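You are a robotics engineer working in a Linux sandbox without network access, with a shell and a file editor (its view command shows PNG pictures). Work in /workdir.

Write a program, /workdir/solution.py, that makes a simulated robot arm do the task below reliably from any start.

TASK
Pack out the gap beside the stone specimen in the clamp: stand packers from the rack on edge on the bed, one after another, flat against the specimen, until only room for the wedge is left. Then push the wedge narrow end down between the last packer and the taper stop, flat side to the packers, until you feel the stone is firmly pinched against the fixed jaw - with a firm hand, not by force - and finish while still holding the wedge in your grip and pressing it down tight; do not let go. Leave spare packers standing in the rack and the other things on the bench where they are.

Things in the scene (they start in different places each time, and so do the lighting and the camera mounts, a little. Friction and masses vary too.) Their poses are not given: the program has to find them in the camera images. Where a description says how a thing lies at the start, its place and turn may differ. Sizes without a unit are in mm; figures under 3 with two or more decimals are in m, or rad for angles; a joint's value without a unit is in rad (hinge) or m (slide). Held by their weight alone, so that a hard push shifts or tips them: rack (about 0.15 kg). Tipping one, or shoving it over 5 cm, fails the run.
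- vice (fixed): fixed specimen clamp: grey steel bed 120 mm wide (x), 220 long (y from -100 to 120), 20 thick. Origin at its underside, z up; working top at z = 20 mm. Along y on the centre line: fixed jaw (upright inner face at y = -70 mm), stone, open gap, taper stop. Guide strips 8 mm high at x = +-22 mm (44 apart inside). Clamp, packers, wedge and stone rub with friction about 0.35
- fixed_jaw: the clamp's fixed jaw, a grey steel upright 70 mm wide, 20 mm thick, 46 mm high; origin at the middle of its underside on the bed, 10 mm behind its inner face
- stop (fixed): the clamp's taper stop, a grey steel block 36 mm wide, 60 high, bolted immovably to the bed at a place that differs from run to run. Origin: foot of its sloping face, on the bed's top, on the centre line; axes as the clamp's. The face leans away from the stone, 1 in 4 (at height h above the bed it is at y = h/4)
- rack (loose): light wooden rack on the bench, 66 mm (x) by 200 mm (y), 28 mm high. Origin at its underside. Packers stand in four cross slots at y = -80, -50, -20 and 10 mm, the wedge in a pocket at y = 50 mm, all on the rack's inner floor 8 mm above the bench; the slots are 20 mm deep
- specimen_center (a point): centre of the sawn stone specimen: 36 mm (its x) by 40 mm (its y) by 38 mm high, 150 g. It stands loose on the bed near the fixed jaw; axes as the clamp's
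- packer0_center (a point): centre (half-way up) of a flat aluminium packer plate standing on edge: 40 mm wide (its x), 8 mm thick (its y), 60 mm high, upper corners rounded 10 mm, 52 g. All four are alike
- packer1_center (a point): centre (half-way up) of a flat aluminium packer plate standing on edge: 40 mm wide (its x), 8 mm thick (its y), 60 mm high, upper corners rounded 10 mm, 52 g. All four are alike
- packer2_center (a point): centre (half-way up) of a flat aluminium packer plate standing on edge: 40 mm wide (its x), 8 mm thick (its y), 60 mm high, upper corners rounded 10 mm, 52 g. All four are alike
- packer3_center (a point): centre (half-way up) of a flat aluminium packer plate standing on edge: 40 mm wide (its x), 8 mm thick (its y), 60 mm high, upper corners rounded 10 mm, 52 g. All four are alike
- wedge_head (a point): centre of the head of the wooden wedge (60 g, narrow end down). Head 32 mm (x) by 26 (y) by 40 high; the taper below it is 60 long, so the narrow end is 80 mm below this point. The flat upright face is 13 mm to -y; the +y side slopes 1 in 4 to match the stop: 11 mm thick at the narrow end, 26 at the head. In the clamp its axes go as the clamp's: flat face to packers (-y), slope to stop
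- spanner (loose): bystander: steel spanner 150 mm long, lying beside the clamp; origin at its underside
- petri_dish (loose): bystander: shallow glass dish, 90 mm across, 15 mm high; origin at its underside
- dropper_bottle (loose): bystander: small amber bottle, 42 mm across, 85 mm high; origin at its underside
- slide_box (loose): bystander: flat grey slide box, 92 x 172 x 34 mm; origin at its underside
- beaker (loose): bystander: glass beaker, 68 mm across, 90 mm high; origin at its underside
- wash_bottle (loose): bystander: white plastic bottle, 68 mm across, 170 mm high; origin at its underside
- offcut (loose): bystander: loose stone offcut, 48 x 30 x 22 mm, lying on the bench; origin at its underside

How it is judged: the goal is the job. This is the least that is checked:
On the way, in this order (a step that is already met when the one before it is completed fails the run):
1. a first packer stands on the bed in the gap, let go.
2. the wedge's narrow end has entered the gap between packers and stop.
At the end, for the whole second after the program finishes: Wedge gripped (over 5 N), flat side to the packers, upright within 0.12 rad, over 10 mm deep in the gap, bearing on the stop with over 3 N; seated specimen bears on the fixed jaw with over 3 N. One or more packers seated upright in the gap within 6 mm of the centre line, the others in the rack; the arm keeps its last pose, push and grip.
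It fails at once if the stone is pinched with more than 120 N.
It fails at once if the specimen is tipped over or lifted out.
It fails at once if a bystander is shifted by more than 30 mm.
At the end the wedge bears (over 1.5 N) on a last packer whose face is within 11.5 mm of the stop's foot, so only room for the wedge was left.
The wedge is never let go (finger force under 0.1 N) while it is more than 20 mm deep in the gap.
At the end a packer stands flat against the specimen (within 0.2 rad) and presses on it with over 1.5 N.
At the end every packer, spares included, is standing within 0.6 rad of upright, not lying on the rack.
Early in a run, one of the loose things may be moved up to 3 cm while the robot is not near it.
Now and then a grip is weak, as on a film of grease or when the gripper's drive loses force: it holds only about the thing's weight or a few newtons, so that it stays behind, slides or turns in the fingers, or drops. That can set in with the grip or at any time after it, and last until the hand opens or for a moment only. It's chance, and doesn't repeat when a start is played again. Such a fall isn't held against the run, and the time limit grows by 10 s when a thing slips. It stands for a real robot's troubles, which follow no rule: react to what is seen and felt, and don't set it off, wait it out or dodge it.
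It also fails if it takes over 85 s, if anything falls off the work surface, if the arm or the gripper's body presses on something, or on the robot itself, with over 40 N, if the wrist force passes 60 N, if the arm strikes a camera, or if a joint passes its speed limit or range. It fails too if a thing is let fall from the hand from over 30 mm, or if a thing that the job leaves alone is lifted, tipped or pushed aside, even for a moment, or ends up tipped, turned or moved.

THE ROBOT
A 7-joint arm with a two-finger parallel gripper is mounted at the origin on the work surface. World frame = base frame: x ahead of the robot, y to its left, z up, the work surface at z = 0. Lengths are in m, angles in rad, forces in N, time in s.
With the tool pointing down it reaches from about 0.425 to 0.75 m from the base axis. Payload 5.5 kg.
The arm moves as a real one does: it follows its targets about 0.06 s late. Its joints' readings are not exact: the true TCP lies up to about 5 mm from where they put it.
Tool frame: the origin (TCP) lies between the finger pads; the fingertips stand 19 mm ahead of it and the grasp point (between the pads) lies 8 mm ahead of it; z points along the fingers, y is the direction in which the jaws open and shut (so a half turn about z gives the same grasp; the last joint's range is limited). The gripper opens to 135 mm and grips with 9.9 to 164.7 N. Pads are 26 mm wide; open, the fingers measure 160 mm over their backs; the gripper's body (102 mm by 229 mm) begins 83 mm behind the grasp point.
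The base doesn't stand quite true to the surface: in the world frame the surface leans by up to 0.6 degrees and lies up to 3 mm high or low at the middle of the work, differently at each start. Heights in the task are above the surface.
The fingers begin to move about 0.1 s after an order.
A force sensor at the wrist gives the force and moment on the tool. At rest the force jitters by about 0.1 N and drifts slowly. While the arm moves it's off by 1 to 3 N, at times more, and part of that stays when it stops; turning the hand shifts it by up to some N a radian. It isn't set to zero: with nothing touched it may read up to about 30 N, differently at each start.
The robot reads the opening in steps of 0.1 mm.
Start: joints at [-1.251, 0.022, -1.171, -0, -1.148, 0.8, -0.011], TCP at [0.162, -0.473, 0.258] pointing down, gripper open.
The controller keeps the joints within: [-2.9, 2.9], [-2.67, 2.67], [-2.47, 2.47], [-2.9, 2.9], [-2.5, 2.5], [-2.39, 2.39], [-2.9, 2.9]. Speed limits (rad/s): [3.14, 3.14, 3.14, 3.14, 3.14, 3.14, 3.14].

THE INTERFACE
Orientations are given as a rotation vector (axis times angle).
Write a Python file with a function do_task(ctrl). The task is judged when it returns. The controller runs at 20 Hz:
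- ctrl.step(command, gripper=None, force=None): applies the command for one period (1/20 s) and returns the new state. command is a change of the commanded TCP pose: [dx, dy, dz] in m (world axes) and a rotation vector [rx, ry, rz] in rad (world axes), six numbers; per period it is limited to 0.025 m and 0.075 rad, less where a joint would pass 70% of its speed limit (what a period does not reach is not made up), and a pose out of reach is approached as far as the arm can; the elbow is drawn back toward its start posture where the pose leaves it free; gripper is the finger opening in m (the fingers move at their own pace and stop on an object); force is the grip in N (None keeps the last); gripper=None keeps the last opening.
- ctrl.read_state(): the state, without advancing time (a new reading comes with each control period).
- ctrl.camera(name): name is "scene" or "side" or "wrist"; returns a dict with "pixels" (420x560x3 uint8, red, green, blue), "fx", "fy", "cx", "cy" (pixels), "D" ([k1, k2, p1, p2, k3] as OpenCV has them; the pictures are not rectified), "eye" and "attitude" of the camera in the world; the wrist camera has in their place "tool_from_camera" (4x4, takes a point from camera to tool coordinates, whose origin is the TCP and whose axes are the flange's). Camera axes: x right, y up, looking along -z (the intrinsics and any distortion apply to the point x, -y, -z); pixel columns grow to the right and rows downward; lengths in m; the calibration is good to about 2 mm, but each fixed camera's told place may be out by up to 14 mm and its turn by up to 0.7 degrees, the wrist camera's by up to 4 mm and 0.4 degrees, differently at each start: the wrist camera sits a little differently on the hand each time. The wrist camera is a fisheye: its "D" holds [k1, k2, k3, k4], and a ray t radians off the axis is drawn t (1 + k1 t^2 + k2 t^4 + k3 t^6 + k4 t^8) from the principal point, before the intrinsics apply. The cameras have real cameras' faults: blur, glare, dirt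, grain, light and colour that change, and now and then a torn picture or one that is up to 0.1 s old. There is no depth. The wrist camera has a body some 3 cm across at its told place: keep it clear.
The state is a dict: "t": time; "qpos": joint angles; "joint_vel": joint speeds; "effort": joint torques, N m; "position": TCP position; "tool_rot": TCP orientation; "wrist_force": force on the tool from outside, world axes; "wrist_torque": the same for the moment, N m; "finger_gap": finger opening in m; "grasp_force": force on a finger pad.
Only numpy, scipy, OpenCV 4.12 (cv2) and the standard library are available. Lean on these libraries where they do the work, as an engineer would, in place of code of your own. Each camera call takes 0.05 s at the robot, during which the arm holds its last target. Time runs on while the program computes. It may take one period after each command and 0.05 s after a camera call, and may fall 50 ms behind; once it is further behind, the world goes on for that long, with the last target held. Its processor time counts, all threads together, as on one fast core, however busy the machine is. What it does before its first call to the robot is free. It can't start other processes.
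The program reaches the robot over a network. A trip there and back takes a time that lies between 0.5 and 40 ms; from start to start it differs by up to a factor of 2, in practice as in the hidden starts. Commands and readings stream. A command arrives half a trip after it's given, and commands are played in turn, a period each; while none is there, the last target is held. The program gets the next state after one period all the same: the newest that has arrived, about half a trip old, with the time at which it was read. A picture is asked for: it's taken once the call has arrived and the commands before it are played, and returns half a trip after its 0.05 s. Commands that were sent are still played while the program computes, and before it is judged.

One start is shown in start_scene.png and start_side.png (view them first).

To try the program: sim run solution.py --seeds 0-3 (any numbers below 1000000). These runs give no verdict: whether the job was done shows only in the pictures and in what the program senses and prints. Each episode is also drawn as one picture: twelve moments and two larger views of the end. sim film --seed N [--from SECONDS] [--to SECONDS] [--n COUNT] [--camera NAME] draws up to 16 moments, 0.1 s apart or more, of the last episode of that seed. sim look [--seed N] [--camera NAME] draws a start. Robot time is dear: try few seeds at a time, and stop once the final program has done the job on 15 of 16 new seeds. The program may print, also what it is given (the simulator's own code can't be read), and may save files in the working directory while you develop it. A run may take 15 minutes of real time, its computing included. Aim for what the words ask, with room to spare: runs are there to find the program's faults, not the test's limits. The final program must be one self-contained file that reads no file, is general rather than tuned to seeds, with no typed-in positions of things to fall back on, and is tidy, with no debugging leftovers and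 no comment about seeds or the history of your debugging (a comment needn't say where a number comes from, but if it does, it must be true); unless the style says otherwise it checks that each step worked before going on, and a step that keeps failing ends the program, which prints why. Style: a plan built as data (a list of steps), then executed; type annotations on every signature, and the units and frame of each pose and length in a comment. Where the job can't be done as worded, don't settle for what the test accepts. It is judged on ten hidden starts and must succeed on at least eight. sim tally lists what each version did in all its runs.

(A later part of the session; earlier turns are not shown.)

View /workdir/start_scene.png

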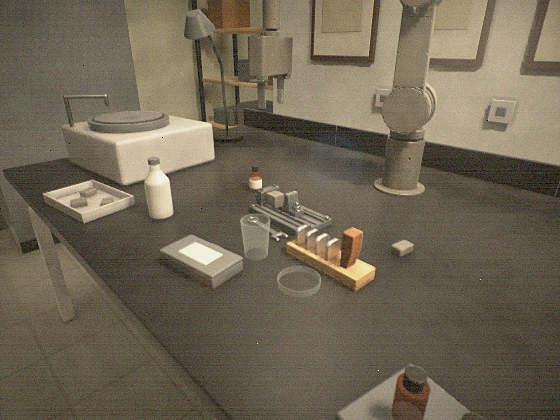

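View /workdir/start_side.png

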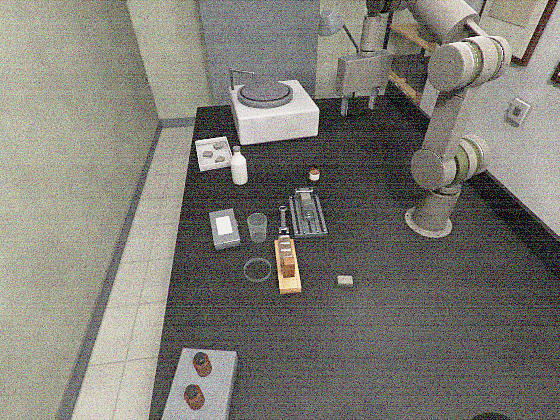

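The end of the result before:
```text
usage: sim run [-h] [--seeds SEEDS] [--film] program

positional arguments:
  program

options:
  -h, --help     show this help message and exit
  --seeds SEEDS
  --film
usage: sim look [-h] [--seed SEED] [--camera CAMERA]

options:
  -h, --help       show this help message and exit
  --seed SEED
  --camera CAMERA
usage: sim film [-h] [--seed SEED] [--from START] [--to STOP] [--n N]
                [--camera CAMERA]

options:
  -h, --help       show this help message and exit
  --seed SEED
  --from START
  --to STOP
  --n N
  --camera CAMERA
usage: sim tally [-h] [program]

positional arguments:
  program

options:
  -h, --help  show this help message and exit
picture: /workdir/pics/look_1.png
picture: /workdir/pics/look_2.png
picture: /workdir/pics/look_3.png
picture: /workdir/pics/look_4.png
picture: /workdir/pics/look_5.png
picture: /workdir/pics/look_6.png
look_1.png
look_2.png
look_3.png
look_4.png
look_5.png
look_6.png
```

```bash
cd /workdir; python3 -c "
import cv2,numpy as np
ims=[cv2.imread(f'pics/look_{i}.png') for i in range(1,7)]
print(ims[0].shape)
cv2.imwrite('pics/m.png',np.vstack([np.hstack(ims[:3]),np.hstack(ims[3:])]))"; python3 -c "import matplotlib"; python3 -c "import scipy; print(scipy.__version__)"
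```

View /workdir/pics/m.png

```text
(420, 560, 3)
1.16.1
Traceback (most recent call last):
  File "<string>", line 1, in <module>
    import matplotlib
ModuleNotFoundError: No module named 'matplotlib'
```

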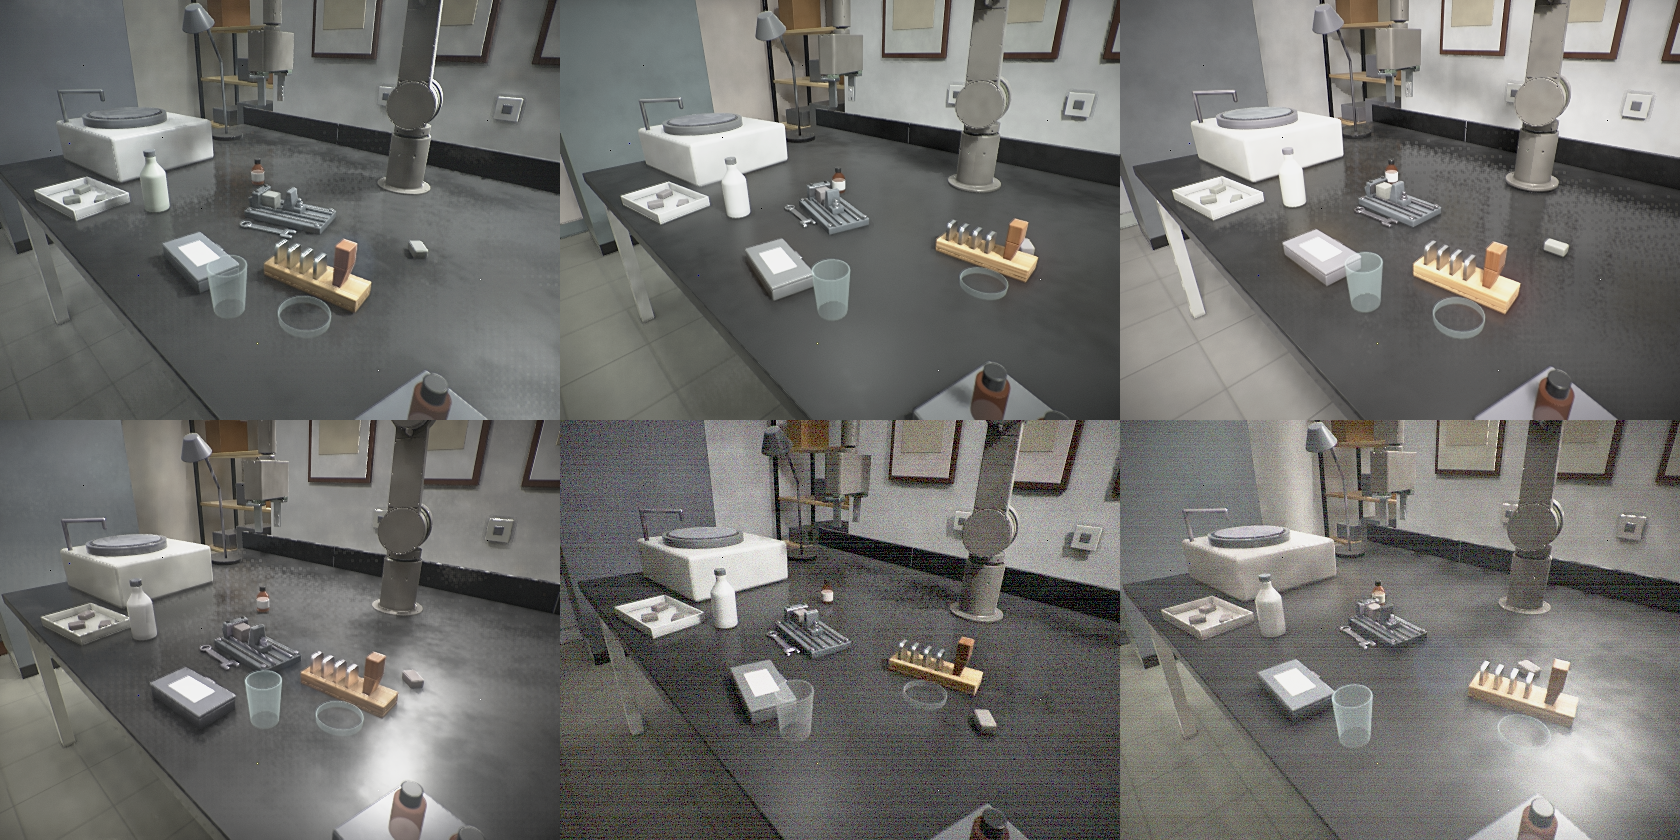

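```bash
cd /workdir; mkdir -p d; cat > p0.py <<'E'
import numpy as np, cv2, pickle
def do_task(ctrl):
    s=ctrl.read_state(); print(s)
    out={}
    for n in ['scene','side','wrist']:
        c=ctrl.camera(n); print(n,{k:v for k,v in c.items() if k!='pixels'}); out[n]=c
        cv2.imwrite(f'/workdir/d/p0_{n}.png',c['pixels'][...,::-1])
    pickle.dump((s,out),open('/workdir/d/p0.pkl','wb'))
E
sim run p0.py --seeds 1
```

View /workdir/d/p0_wrist.png

```text
seed 1: ran (1.57 s)
  peaks (forces smoothed over 0.04 s; joint_speed as a share of its limit): {'wrist_N': 0.03, 'joint_speed': 0.0}
  printed:
    {'t': 0.0, 'qpos': array([-1.25140123e+00,  2.29849386e-02, -1.17156467e+00,  5.77194891e-05,
           -1.14814778e+00,  8.00211809e-01, -1.14067814e-02]), 'joint_vel': array([-0.00157907, -0.00019346,  0.00161219,  0.0013458 ,  0.00123799,
            0.00165477,  0.00053154]), 'effort': array([ 3.03658457e-01, -5.23127813e+01,  4.71129748e+01, -2.03027927e+00,
            4.15173017e+00, -3.87832219e-02,  2.26634175e-02]), 'position': array([ 0.16230919, -0.47256586,  0.25696272]), 'tool_rot': array([-1.82474232e+00, -2.55605968e+00, -1.28833299e-03]), 'wrist_force': array([  2.65413587, -16.44670789,  -7.52170905]), 'wrist_torque': array([-0.20462032, -0.03146513, -0.02871136]), 'grasp_force': 0.0, 'finger_gap': 0.135136}
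    scene {'fx': 363.1891666666667, 'fy': 363.1891666666667, 'cx': 279.5, 'cy': 209.5, 'D': array([-0.,  0.,  0.,  0.,  0.]), 'eye': array([1.11230714, 0.52354663, 0.41242339]), 'attitude': array([0.55645175, 1.32003119, 2.0525174 ])}
    side {'fx': 320.4075, 'fy': 320.45125, 'cx': 281.24125000000004, 'cy': 205.66750000000002, 'D': array([-0.03299,  0.0374 ,  0.00034, -0.00014, -0.01302]), 'eye': array([0.6630805 , 0.79498492, 0.85765952]), 'attitude': array([0.06922041, 1.2144006 , 2.76927525])}
    wrist {'fx': 366.8875, 'fy': 366.625, 'cx': 279.5, 'cy': 209.5, 'D': array([-0.012,  0.   ,  0.   ,  0.   ]), 'tool_from_camera': array([[-3.48998761e-04,  9.55224592e-01,  2.95881492e-01,
             9.40417097e-02],
           [ 9.99999514e-01,  6.06259211e-05,  9.83796651e-04,
             5.87979002e-03],
           [ 9.21808666e-04,  2.95881692e-01, -9.55224149e-01,
            -1.75507011e-01],
           [ 0.00000000e+00,  0.00000000e+00,  0.00000000e+00,
             1.00000000e+00]])}
1 run
```

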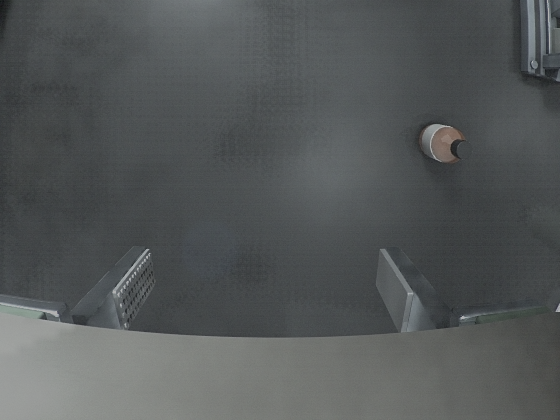

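```bash
cd /workdir; cat > t.py <<'E'
import numpy as np,pickle
from scipy.spatial.transform import Rotation as R
s,o=pickle.load(open('d/p0.pkl','rb'))
c=o['scene']
def g(u,v,z):
    d=R.from_rotvec(c['attitude']).apply([(u-c['cx'])/c['fx'],-(v-c['cy'])/c['fy'],-1]); return (c['eye']+d*(z-c['eye'][2])/d[2]).round(3)
for n,u,v,z in [('clamp',290,210,.02),('clamp2',272,213,.02),('clamp3',280,208,.02),('rack',318,275,.028),('rack2',427,250,.028),('rack5',375,245,.028),('rack6',403,280,.028),('bottle',155,208,0),('b2',178,213,0),('beak',228,310,0)]: print(n,g(u,v,z))
E
python3 t.py
```

```text
clamp [ 0.478 -0.076  0.02 ]
clamp2 [ 0.526 -0.094  0.02 ]
clamp3 [ 0.488 -0.103  0.02 ]
rack [0.663 0.175 0.028]
rack2 [0.426 0.273 0.028]
rack5 [0.488 0.187 0.028]
rack6 [0.562 0.292 0.028]
bottle [ 0.711 -0.369  0.   ]
b2 [ 0.682 -0.297  0.   ]
beak [0.823 0.112 0.   ]
```

```bash
cd /workdir; cat > p1.py <<'E'
import numpy as np, cv2, pickle, time
from scipy.spatial.transform import Rotation as R
def down(yaw): return R.from_euler('z',yaw)*R.from_euler('x',np.pi)
def do_task(ctrl):
    s=ctrl.read_state(); P=s['position'].copy(); Q=R.from_rotvec(s['tool_rot'])
    rec=[]; log=[]
    def move(p,q,v=0.35,w=1.2):
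        nonlocal P,Q
        d=np.array(p)-P; r=(q*Q.inv()).as_rotvec()
        n=int(max(np.linalg.norm(d)/v,np.linalg.norm(r)/w)*1.57*20)+4
        u=np.diff((1-np.cos(np.linspace(0,np.pi,n+1)))/2)
        for k in u: log.append(ctrl.step(np.r_[d*k,r*k]))
        P=np.array(p,float);Q=q
        for i in range(6): s=ctrl.step(np.zeros(6)); log.append(s)
        print(round(s['t'],2),((s['position']-P)*1e3).round(1),(R.from_rotvec(s['tool_rot'])*Q.inv()).as_rotvec().round(4),s['qpos'].round(2),s['wrist_force'].round(1))
    def snap(n='wrist'):
        c=ctrl.camera(n); rec.append((n,ctrl.read_state(),c))
    snap('scene');snap('side');snap()
    for p,y in [((.5,-.12,.25),90),((.5,-.13,.13),90),((.5,-.18,.11),90),((.55,.17,.25),90),((.55,.17,.15),90),((.55,.2,.2),0),((.55,.25,.15),-90),((.5,-.07,.2),-90),((.5,-.09,.11),-90),((.48,-.12,.11),0)]:
        move(p,down(np.radians(y))); snap(); snap()
    pickle.dump((rec,log),open(f'/workdir/d/p1_{int(time.time()*10)%10000000}.pkl','wb'))
E
sim run p1.py --seeds 1; sim run p1.py --seeds 5 | head -3; ls d
cat > mont.py <<'E'
import sys,pickle,cv2,numpy as np
rec,log=pickle.load(open(sys.argv[1],'rb'))
ims=[c['pixels'][...,::-1] for n,s,c in rec[3::2]]
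while len(ims)%3: ims.append(ims[0]*0)
cv2.imwrite(sys.argv[2],np.vstack([np.hstack(ims[i:i+3]) for i in range(0,len(ims),3)]))
E
i=0; for f in d/p1_*.pkl; do python3 mont.py $f pics/m$i.png; i=$((i+1)); done
```

View /workdir/pics/m0.png

View /workdir/pics/m1.png

```text
seed 1: stopped at 13.00 s: the force at the wrist passed 60 N (13.0 s)
  peaks (forces smoothed over 0.04 s; joint_speed as a share of its limit): {'wrist_N': 63.12, 'joint_speed': 0.75}
  printed:
    2.9 [0.1 0.4 0.6] [-0.0001 -0.0007  0.0005] [-0.25  0.06 -1.15  0.   -1.13  0.8   1.32] [  2.2 -16.4  -7.7]
    4.08 [0.2 0.2 1.4] [-0.0017  0.0007  0.0003] [-0.26  0.06 -1.4  -0.   -1.09  0.6   1.31] [  2.3 -16.4  -7.4]
    4.97 [-1.9 -0.7 -1.4] [-0.0007  0.0035 -0.0015] [-0.36  0.1  -1.4  -0.   -1.06  0.58  1.22] [  2.3 -16.4  -7.4]
    7.35 [ 0.1 -0.4  0.8] [-0.0016 -0.0006  0.0002] [ 0.29  0.23 -0.98 -0.   -1.04  0.89  1.86] [  2.  -16.8  -7.4]
    8.43 [-0.1 -0.5  0.4] [-0.0025  0.0022  0.0002] [ 0.29  0.22 -1.2  -0.   -1.02  0.71  1.86] [  2.4 -16.3  -7.5]
    11.17 [  21.4 -118.5  -11.5] [ 0.1322 -0.0282  0.278 ] [ 0.04  0.02 -1.58  0.13  0.06  1.58  2.9 ] [  1.3 -16.2  -7.7]
seed 1 drawn, picture: /workdir/pics/film_2_1.png
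1 run
seed 5: stopped at 13.15 s: the force at the wrist passed 60 N (13.15 s)
  peaks (forces smoothed over 0.04 s; joint_speed as a share of its limit): {'wrist_N': 71.2, 'joint_speed': 0.75}
  printed:
p0.pkl
p0_scene.png
p0_side.png
p0_wrist.png
Traceback (most recent call last):
  File "/workdir/mont.py", line 2, in <module>
    rec,log=pickle.load(open(sys.argv[1],'rb'))
                        ~~~~^^^^^^^^^^^^^^^^^^
FileNotFoundError: [Errno 2] No such file or directory: 'd/p1_*.pkl'
```

```text
The path /workdir/pics/m0.png does not exist. Please provide a valid path.
```

```text
The path /workdir/pics/m1.png does not exist. Please provide a valid path.
```

```bash
cd /workdir; python3 - <<'E'
s=open('p1.py').read()
a=s.index("    for p,y in"); b=s.index("\n",a)
s=s[:a]+"    for p,y in [((.5,-.12,.25),90),((.5,-.13,.13),90),((.5,-.18,.11),90),((.55,.17,.25),90),((.55,.17,.15),90),((.55,.2,.2),180),((.55,.25,.15),270),((.5,-.07,.2),270),((.5,-.09,.11),270),((.5,-.12,.11),270),((.53,-.12,.11),180),((.55,0.05,.35),180)]:"+s[b:]
open('p1.py','w').write(s)
E
sim run p1.py --seeds 1; sim run p1.py --seeds 5 | head -3; ls d
i=0; for f in d/p1_*.pkl; do python3 mont.py $f pics/m$i.png; i=$((i+1)); done
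```

View /workdir/pics/m0.png

View /workdir/pics/m1.png

```text
seed 1: ran (24.12 s)
  peaks (forces smoothed over 0.04 s; joint_speed as a share of its limit): {'wrist_N': 3.23, 'joint_speed': 0.35}
  printed:
    2.9 [0.1 0.4 0.6] [-0.0001 -0.0007  0.0005] [-0.25  0.06 -1.15  0.   -1.13  0.8   1.32] [  2.2 -16.4  -7.7]
    4.08 [0.2 0.2 1.4] [-0.0017  0.0007  0.0003] [-0.26  0.06 -1.4  -0.   -1.09  0.6   1.31] [  2.3 -16.4  -7.4]
    4.97 [-1.9 -0.7 -1.4] [-0.0007  0.0035 -0.0015] [-0.36  0.1  -1.4  -0.   -1.06  0.58  1.22] [  2.3 -16.4  -7.4]
    7.35 [ 0.1 -0.4  0.8] [-0.0016 -0.0006  0.0002] [ 0.29  0.23 -0.98 -0.   -1.04  0.89  1.86] [  2.  -16.8  -7.4]
    8.43 [-0.1 -0.5  0.4] [-0.0025  0.0022  0.0002] [ 0.29  0.22 -1.2  -0.   -1.02  0.71  1.86] [  2.4 -16.3  -7.5]
    11.17 [ 1.2 -0.7  0.8] [-0.0001 -0.0046 -0.0009] [ 0.34  0.24 -1.07 -0.   -1.02  0.8   0.34] [  3.4 -15.4  -7.6]
    13.9 [-0.5 -0.4  1.1] [0.0011 0.0013 0.0002] [ 0.42  0.3  -1.11  0.   -0.99  0.75 -1.16] [  1.8 -14.2  -7.7]
    16.03 [ 0.1 -0.3 -0.3] [ 0.0014 -0.0001 -0.    ] [-0.15  0.02 -1.29  0.   -1.13  0.7  -1.72] [  1.2 -14.5  -7.5]
    17.12 [-0.  -0.1  2.4] [ 0.0013 -0.001   0.0001] [-0.19  0.04 -1.46  0.   -1.09  0.56 -1.76] [  1.7 -14.3  -7.5]
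    17.9 [ 0.2 -1.1 -0.5] [ 0.0013 -0.001  -0.0014] [-0.25  0.06 -1.44  0.   -1.08  0.56 -1.82] [  1.9 -13.9  -7.5]
    20.63 [0.2 0.  0.6] [ 0.0011 -0.0019 -0.0001] [-0.23  0.13 -1.37  0.   -1.04  0.6  -0.23] [  3.2 -15.4  -7.5]
    22.62 [ 0.1 -0.   1.8] [-0.0001 -0.0035  0.0005] [ 0.08  0.23 -0.78 -0.   -1.04  1.09  0.08] [  3.2 -15.   -7.2]
seed 1 drawn, picture: /workdir/pics/film_4_1.png
1 run
seed 5: ran (23.96 s)
  peaks (forces smoothed over 0.04 s; joint_speed as a share of its limit): {'wrist_N': 3.24, 'joint_speed': 0.35}
  printed:
p0.pkl
p0_scene.png
p0_side.png
p0_wrist.png
p1_2193483.pkl
p1_2193616.pkl
```

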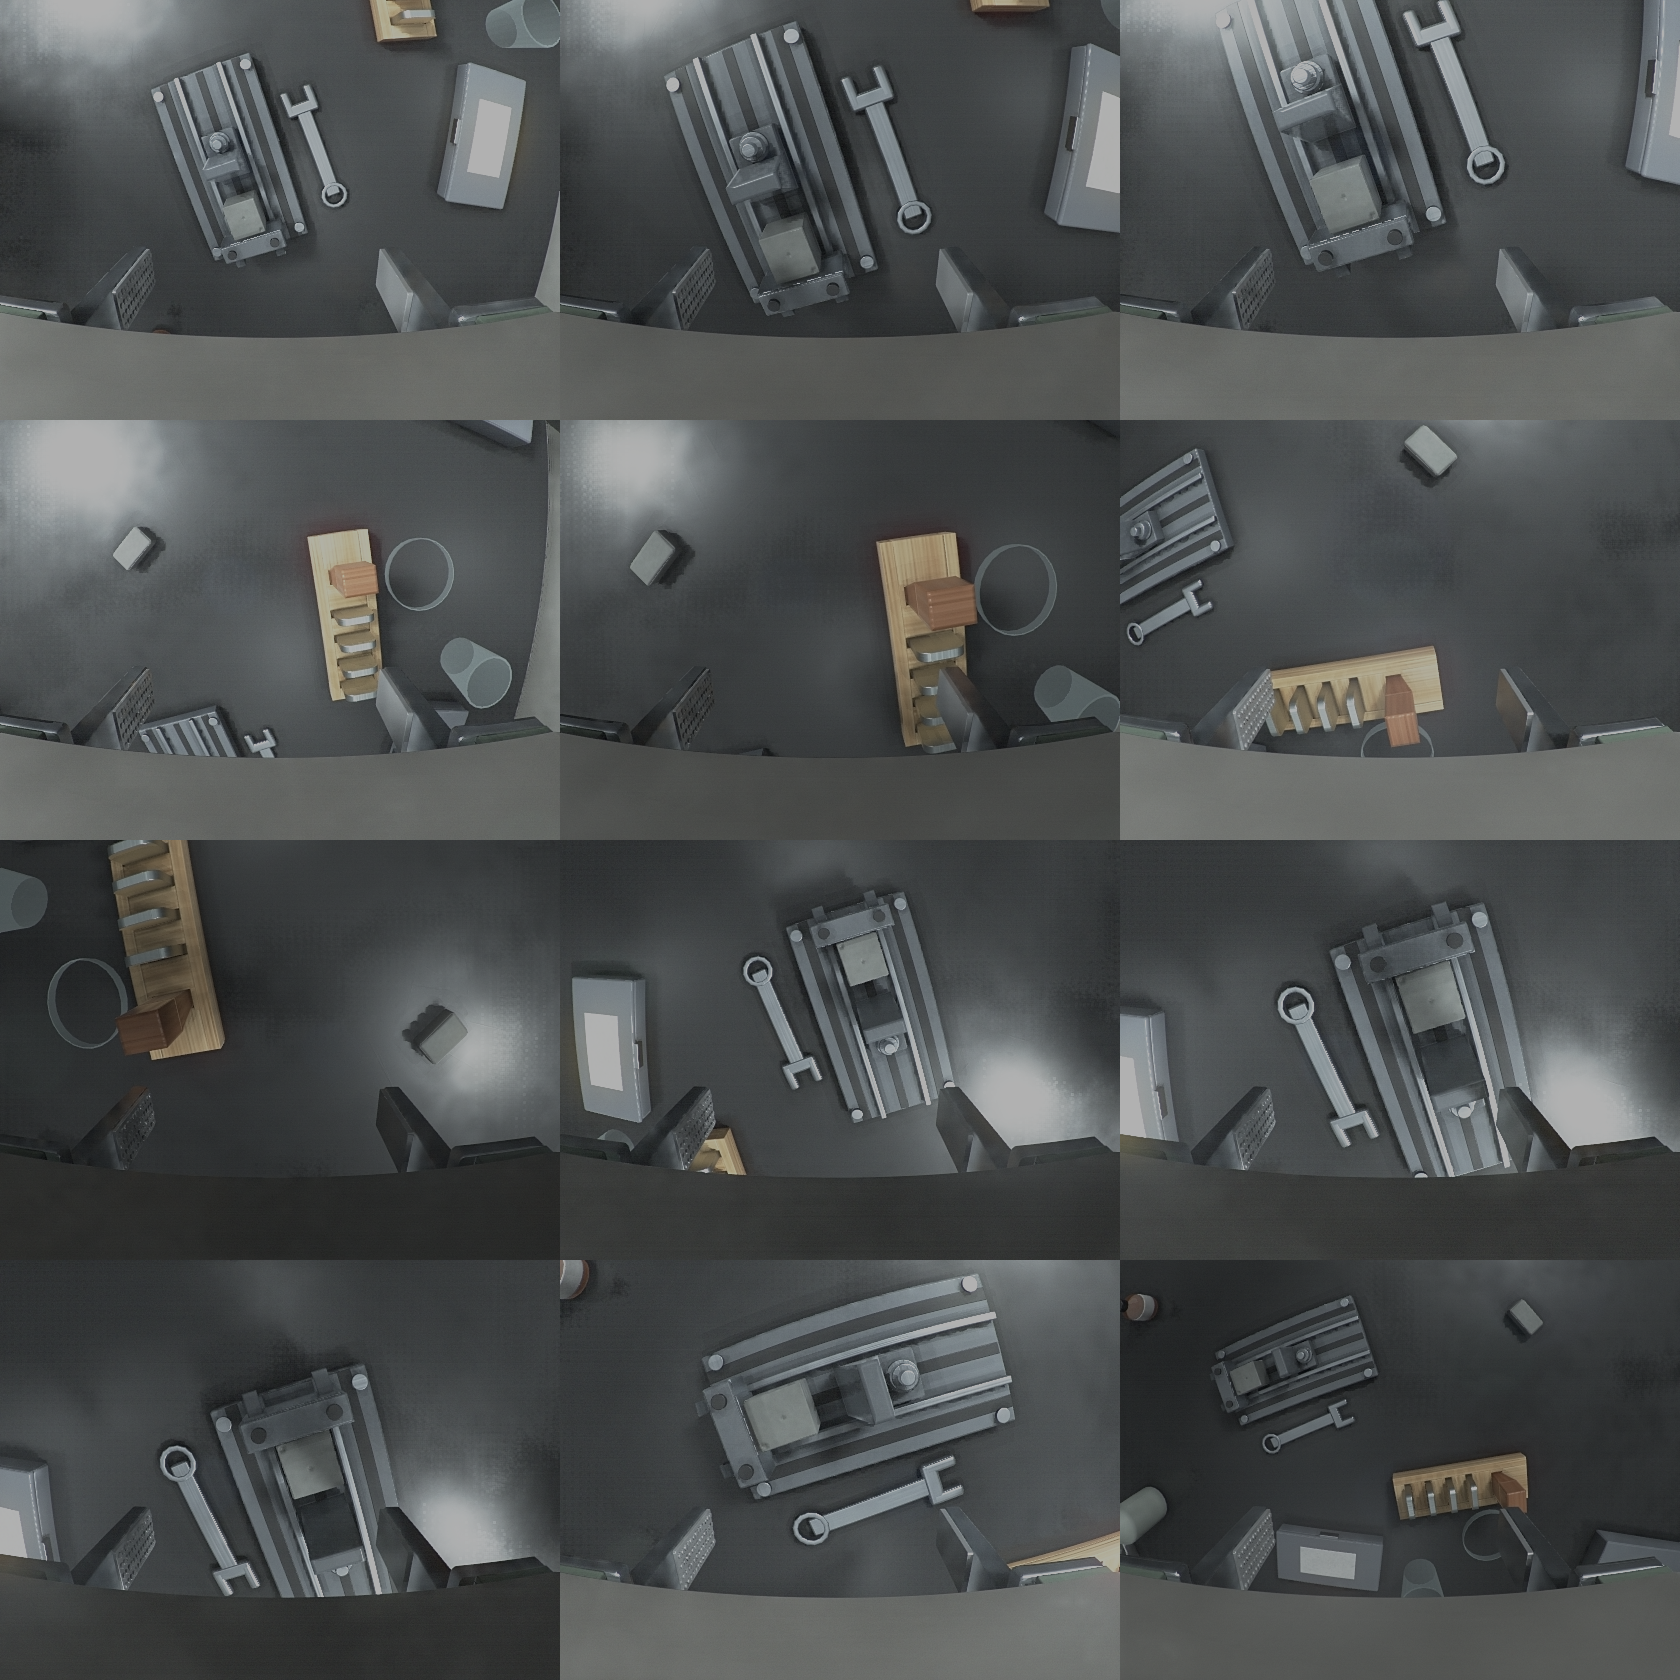

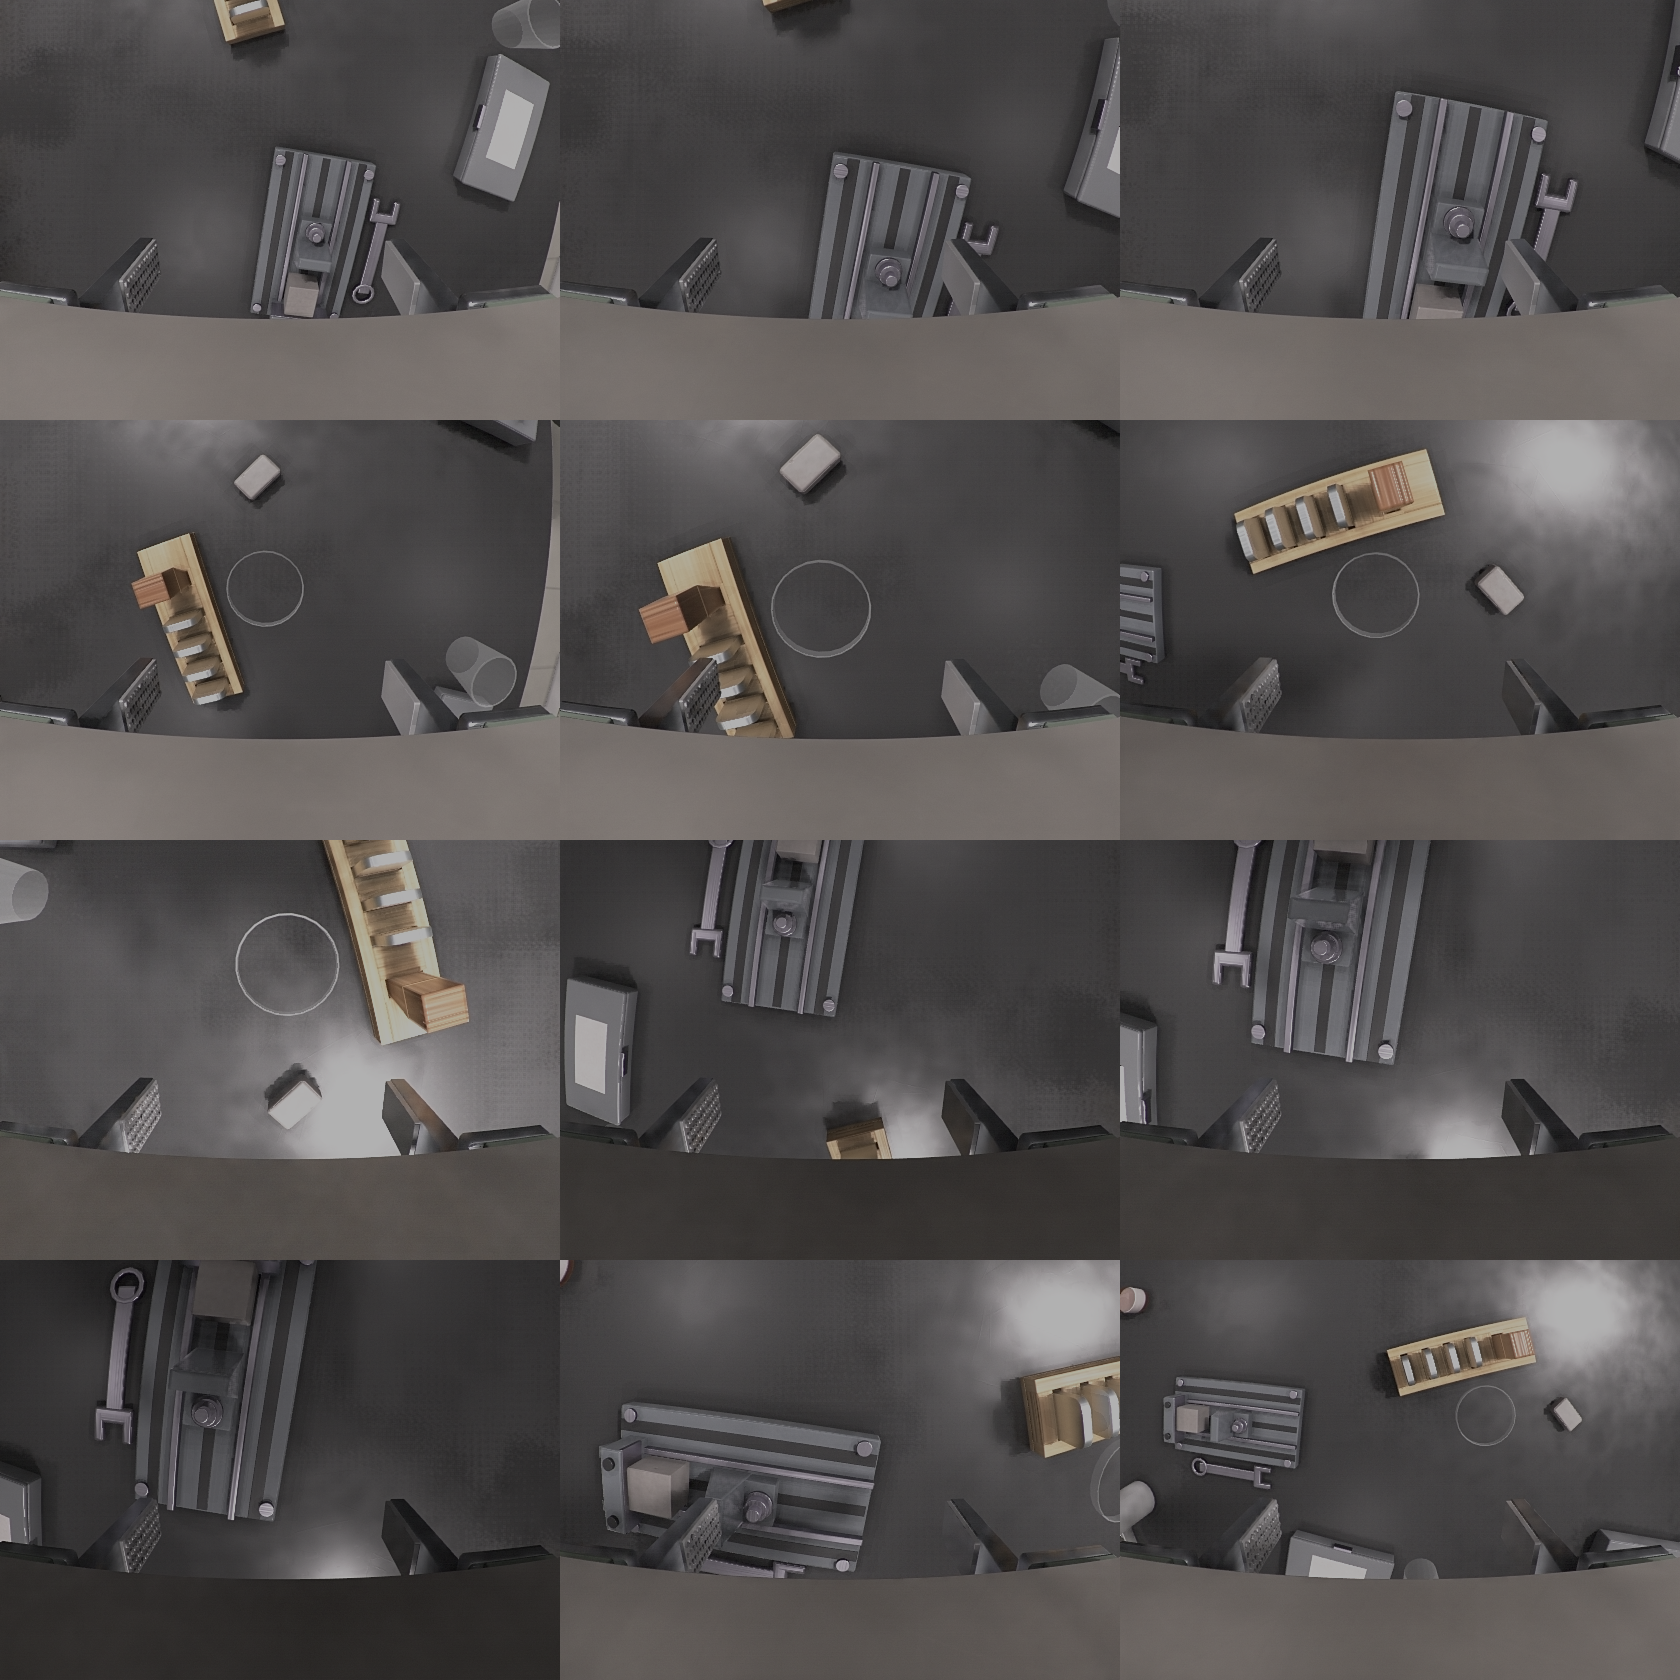

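```bash
cd /workdir; cat > t.py <<'E'
import numpy as np,pickle,cv2
np.set_printoptions(suppress=True,linewidth=200)
rec,log=pickle.load(open('d/p1_2193483.pkl','rb'))
for s in log[45:105]: print(round(s['t'],3),(s['position']*1e3).round(2),s['wrist_force'].round(2))
rec2,_=pickle.load(open('d/p1_2193616.pkl','rb'))
print(rec2[2][2]['tool_from_camera'],rec2[2][2]['fx'])
def cr(r,i,x,y): 
    a=(r[3+2*i][2]['pixels'].astype(float)+r[4+2*i][2]['pixels'])/2
    return cv2.resize(np.clip(a[y:y+260,x:x+280,::-1]*1.5,0,255).astype(np.uint8),None,fx=3,fy=3,interpolation=cv2.INTER_CUBIC)
cv2.imwrite('pics/z.png',np.vstack([np.hstack([cr(rec,2,70,20),cr(rec,10,130,5)]),np.hstack([cr(rec2,9,70,0),cr(rec2,10,30,100)])]))
E
python3 t.py
```

View /workdir/pics/z.png

```text
2.55 [ 496.37 -122.72  251.43] [  2.7  -15.79  -8.1 ]
2.6 [ 498.34 -120.93  251.23] [  2.5  -15.63  -7.36]
2.65 [ 499.48 -119.9   251.02] [  2.94 -15.89  -7.16]
2.7 [ 499.92 -119.58  250.85] [  2.56 -16.46  -7.38]
2.75 [ 499.98 -119.59  250.75] [  2.33 -16.63  -7.47]
2.8 [ 499.98 -119.56  250.67] [  2.19 -16.46  -7.5 ]
2.85 [ 500.03 -119.57  250.63] [  2.4  -16.41  -7.55]
2.9 [ 500.1  -119.59  250.58] [  2.17 -16.39  -7.66]
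3.133 [ 500.23 -119.61  250.51] [  2.03 -16.43  -7.4 ]
3.183 [ 500.19 -119.92  250.53] [  2.21 -16.46  -7.55]
3.233 [ 500.03 -120.31  250.24] [  3.28 -16.48  -4.52]
3.283 [ 498.96 -120.27  245.97] [  2.25 -15.92  -5.3 ]
3.333 [ 499.1  -120.33  237.48] [  1.45 -16.48  -7.33]
3.383 [ 499.42 -120.41  226.56] [  2.49 -18.28  -6.97]
3.433 [ 499.41 -120.79  214.  ] [  3.32 -16.67  -6.33]
3.483 [ 499.3  -121.53  200.82] [  3.22 -16.42  -8.12]
3.533 [ 499.27 -122.47  187.32] [ -1.   -16.55  -8.32]
3.583 [ 499.22 -123.45  174.21] [  1.79 -17.11 -10.17]
3.633 [ 499.25 -124.48  162.32] [  2.92 -16.6  -10.28]
3.683 [ 499.42 -125.42  152.12] [  1.61 -16.64 -10.54]
3.733 [ 499.66 -126.23  143.95] [  2.76 -15.99  -9.31]
3.783 [ 500.   -127.01  137.93] [  2.94 -15.56  -8.53]
3.833 [ 500.38 -127.78  134.12] [  2.31 -16.38  -9.43]
3.883 [ 500.47 -128.37  132.5 ] [  2.28 -16.66  -8.39]
3.933 [ 500.4  -128.81  132.08] [  1.95 -16.4   -7.99]
3.983 [ 500.31 -129.2   131.85] [  2.17 -16.25  -7.41]
4.033 [ 500.27 -129.56  131.61] [  2.24 -16.23  -7.59]
4.083 [ 500.2  -129.84  131.36] [  2.3  -16.37  -7.42]
4.317 [ 499.92 -130.48  130.62] [  2.46 -16.43  -7.58]
4.367 [ 499.83 -130.98  130.54] [  2.55 -15.59  -6.86]
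4.417 [ 499.94 -133.53  130.12] [  2.51 -14.84  -6.02]
4.467 [ 500.24 -139.24  128.15] [  2.53 -14.45  -6.84]
4.517 [ 500.42 -147.61  124.81] [  3.51 -15.02  -6.12]
4.567 [ 500.24 -157.14  120.63] [  3.78 -16.63  -6.65]
4.617 [ 499.74 -166.46  116.28] [  3.28 -17.05  -7.21]
4.667 [ 499.09 -174.09  112.44] [  3.38 -18.76  -8.99]
4.717 [ 498.55 -178.89  109.82] [  2.97 -18.88  -8.5 ]
4.767 [ 498.17 -180.63  108.72] [  2.54 -17.67  -7.99]
4.817 [ 498.1  -180.71  108.59] [  2.74 -15.76  -7.42]
4.867 [ 498.09 -180.7   108.6 ] [  2.59 -16.21  -7.37]
4.917 [ 498.1  -180.72  108.61] [  2.51 -16.35  -7.47]
4.967 [ 498.07 -180.73  108.6 ] [  2.32 -16.44  -7.44]
5.2 [ 499.11 -181.07  109.71] [  2.38 -16.26  -7.13]
5.25 [ 499.34 -181.17  109.97] [  2.38 -16.06  -7.65]
5.3 [ 499.63 -181.    110.18] [  1.92 -17.42  -7.21]
5.35 [ 500.43 -179.5   110.43] [  1.85 -18.1   -7.33]
5.4 [ 501.75 -176.63  110.75] [  1.7  -17.87  -8.1 ]
5.45 [ 503.59 -172.5   111.39] [  2.96 -17.46  -8.94]
5.5 [ 505.25 -166.99  113.28] [  2.2  -17.99  -8.05]
5.55 [ 506.51 -160.16  116.25] [  4.09 -17.76  -7.19]
5.6 [ 506.91 -151.97  119.89] [  2.24 -15.87  -8.53]
5.65 [ 507.76 -142.95  123.81] [  3.34 -16.74  -8.83]
5.7 [ 509.29 -133.32  127.87] [  1.54 -17.46  -8.78]
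5.75 [ 510.94 -122.84  132.13] [  2.57 -14.51  -8.5 ]
5.8 [ 512.64 -111.58  136.65] [  2.8  -16.79  -8.12]
5.85 [514.39 -99.61 141.45] [  2.28 -16.84  -8.04]
5.9 [516.19 -86.99 146.48] [  1.16 -16.09  -8.13]
5.95 [518.11 -73.82 151.72] [  0.86 -16.6   -8.58]
6.0 [520.08 -60.19 157.19] [  1.08 -18.47  -7.15]
6.05 [522.14 -46.19 163.27] [  3.11 -18.38  -6.43]
[[-0.000349    0.95522459  0.29588149  0.09403996]
 [ 0.99999951  0.00006063  0.0009838   0.00587957]
 [ 0.00092181  0.29588169 -0.95522415 -0.17550772]
 [ 0.          0.          0.          1.        ]] 366.8875
```

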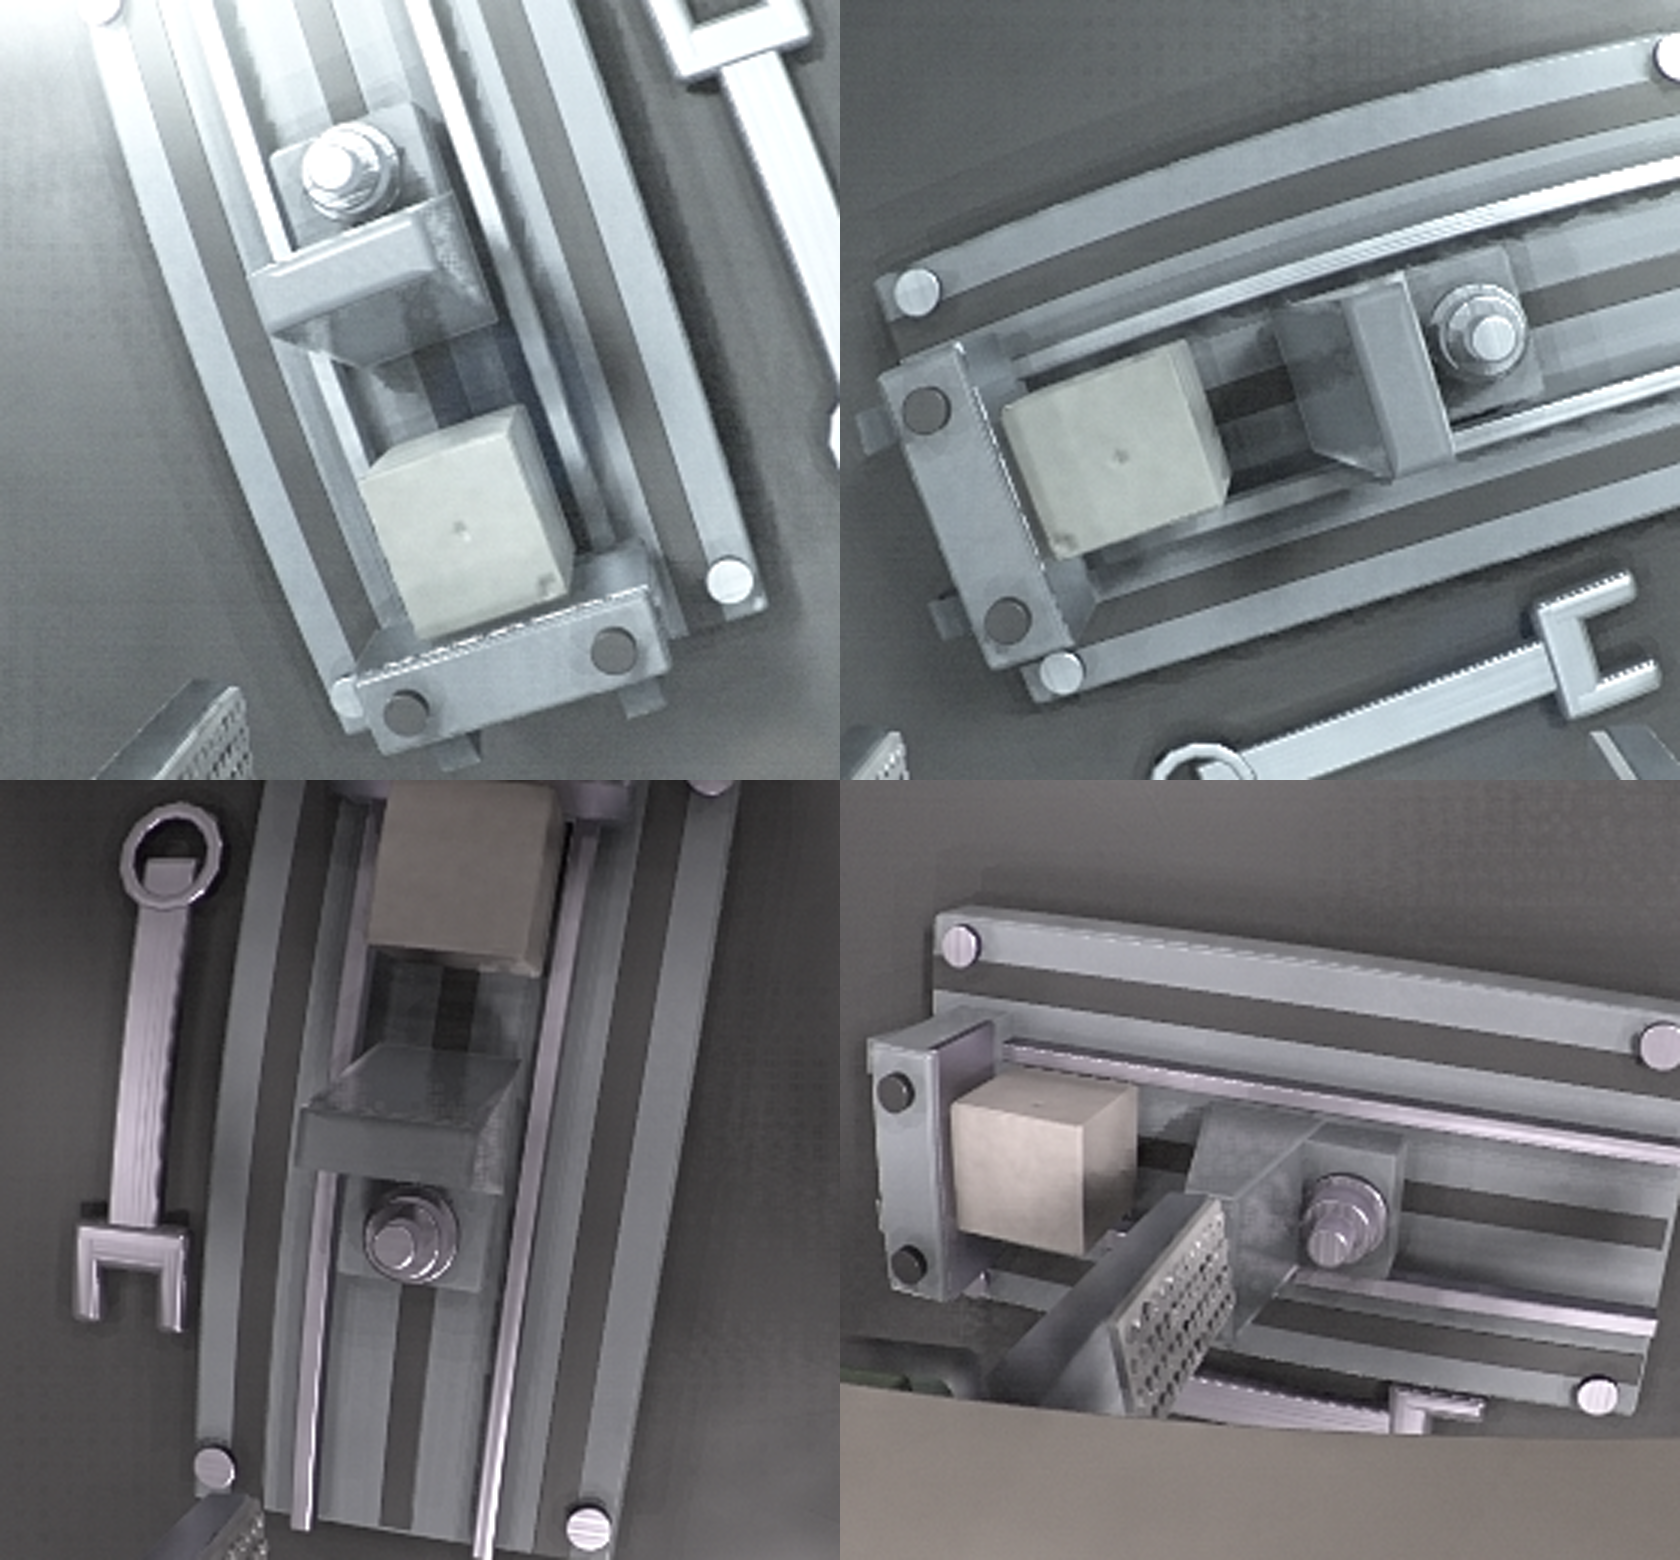

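```bash
cd /workdir; cat > g.py <<'E'
import numpy as np,cv2,pickle
from scipy.spatial.transform import Rotation as R
np.set_printoptions(suppress=True,linewidth=200,precision=4)
def T(p,r):
    M=np.eye(4);M[:3,:3]=R.from_rotvec(r).as_matrix();M[:3,3]=p;return M
def campose(s,c): return T(s['position'],s['tool_rot'])@c['tool_from_camera']
def proj(c,W,X):
    q=(X-W[:3,3])@W[:3,:3]; x,y,z=q[...,0],-q[...,1],-q[...,2]
    r=np.hypot(x,y)+1e-12;t=np.arctan2(r,z);d=t*(1+c['D'][0]*t*t)/r
    return np.stack([c['fx']*x*d+c['cx'],c['fy']*y*d+c['cy']],-1)
def ortho(c,W,F,xs,ys,z):
    X,Y=np.meshgrid(xs,ys);P=np.stack([X,Y,X*0+z],-1)@F[:3,:3].T+F[:3,3]
    uv=proj(c,W,P).astype(np.float32);return cv2.remap(c['pixels'],uv[...,0],uv[...,1],cv2.INTER_CUBIC)
def ray(c,W,u,v):
    x,y=(u-c['cx'])/c['fx'],(v-c['cy'])/c['fy'];d=np.hypot(x,y);t=d
    for i in range(5):t=d/(1+c['D'][0]*t*t)
    return W[:3,:3]@np.array([x/d*np.sin(t),-y/d*np.sin(t),-np.cos(t)])
def hit(c,W,u,v,z):
    d=ray(c,W,u,v);return W[:3,3]+d*(z-W[2,3])/d[2]
E
cat > t.py <<'E'
from g import *
from scipy.optimize import least_squares
rec,_=pickle.load(open('d/p1_2193483.pkl','rb'))
out=[]
for i,pts in [(1,[(113,85),(231,36),(307,262),(195,295)]),(10,[(410,23),(443,155),(203,229),(155,102)])]:
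    n,s,c=rec[3+2*i];W=campose(s,c)
    P=np.array([hit(c,W,*p,.024) for p in pts]);print(P,np.linalg.norm(P-np.roll(P,1,0),axis=1))
    ey=P[:2].mean(0)-P[2:].mean(0);ey/=np.linalg.norm(ey);yaw=np.arctan2(-ey[0],ey[1]);o=P.mean(0)-.01*ey;o[2]=0;print(o,yaw)
    F=T(o,[0,0,yaw])
    im=ortho(c,W,F,np.arange(-.075,.075,.00025),np.arange(-.115,.135,.00025),.02)
    im=cv2.convertScaleAbs(im,alpha=1.5)
    for k in range(-70,80,10): cv2.line(im,((k+75)*4,0),((k+75)*4,12 if k else 30),(255,255,0))
    for k in range(-110,140,10): cv2.line(im,(0,(k+115)*4),(12 if k else 30,(k+115)*4),(255,255,0))
    out.append(im)
    pr=im[(70+115)*4:(105+115)*4].mean((0,2));gr=np.gradient(pr)
    print([(k/4-75,round(gr[k],1)) for k in range(1,599) if abs(gr[k])>3 and abs(gr[k])>=abs(gr[k-1]) and abs(gr[k])>abs(gr[k+1])])
cv2.imwrite('pics/z.png',np.hstack(out)[...,::-1])
E
python3 t.py | sed 's/np.float64//g'
```

View /workdir/pics/z.png

```text
[[ 0.3702 -0.0177  0.024 ]
 [ 0.4688  0.0142  0.024 ]
 [ 0.529  -0.1707  0.024 ]
 [ 0.429  -0.205   0.024 ]] [0.1963 0.1036 0.1944 0.1057]
[ 0.4523 -0.1043  0.    ] 0.3092197380203995
[(-59.5, (15.5)), (-48.5, (-13.9)), (-39.25, (-6.1)), (-38.0, (20.2)), (-36.25, (-5.5)), (-32.5, (-3.4)), (-31.5, (-3.8)), (-30.25, (32.4)), (-25.25, (-36.9)), (-19.25, (7.7)), (-4.75, (-17.9)), (3.5, (-6.2)), (4.5, (20.3)), (15.75, (-6.5)), (19.0, (-4.6)), (20.0, (-3.3)), (21.25, (36.7)), (23.5, (-4.5)), (24.25, (5.1)), (26.0, (-37.6)), (29.5, (4.0)), (31.5, (10.1)), (37.75, (-19.2)), (47.0, (-4.9)), (48.0, (22.0)), (58.25, (-14.3)), (60.0, (-18.4)), (68.5, (4.3))]
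[[ 0.3745 -0.0185  0.024 ]
 [ 0.4735  0.0121  0.024 ]
 [ 0.5334 -0.1732  0.024 ]
 [ 0.435  -0.2053  0.024 ]] [0.1963 0.1037 0.1948 0.1034]
[ 0.4572 -0.1057  0.    ] 0.3128454380082715
[(-74.0, (5.7)), (-73.0, (6.0)), (-60.5, (-3.3)), (-59.25, (13.1)), (-58.5, (14.9)), (-57.25, (-5.1)), (-47.75, (-18.1)), (-38.5, (-6.6)), (-37.5, (25.4)), (-33.25, (-5.4)), (-28.75, (-5.8)), (-27.5, (32.1)), (-22.0, (-42.5)), (-20.5, (4.0)), (-18.5, (14.0)), (-16.0, (5.4)), (-4.25, (-16.3)), (4.0, (-6.0)), (5.0, (26.3)), (6.0, (-3.6)), (18.0, (-4.3)), (22.5, (-10.5)), (23.75, (43.1)), (26.25, (-9.0)), (27.25, (10.5)), (29.0, (-33.1)), (32.0, (14.1)), (34.5, (3.6)), (35.5, (3.1)), (38.0, (-14.8)), (47.0, (-4.4)), (48.25, (24.2)), (49.25, (-3.1)), (59.25, (-19.5)), (64.5, (3.0))]
```

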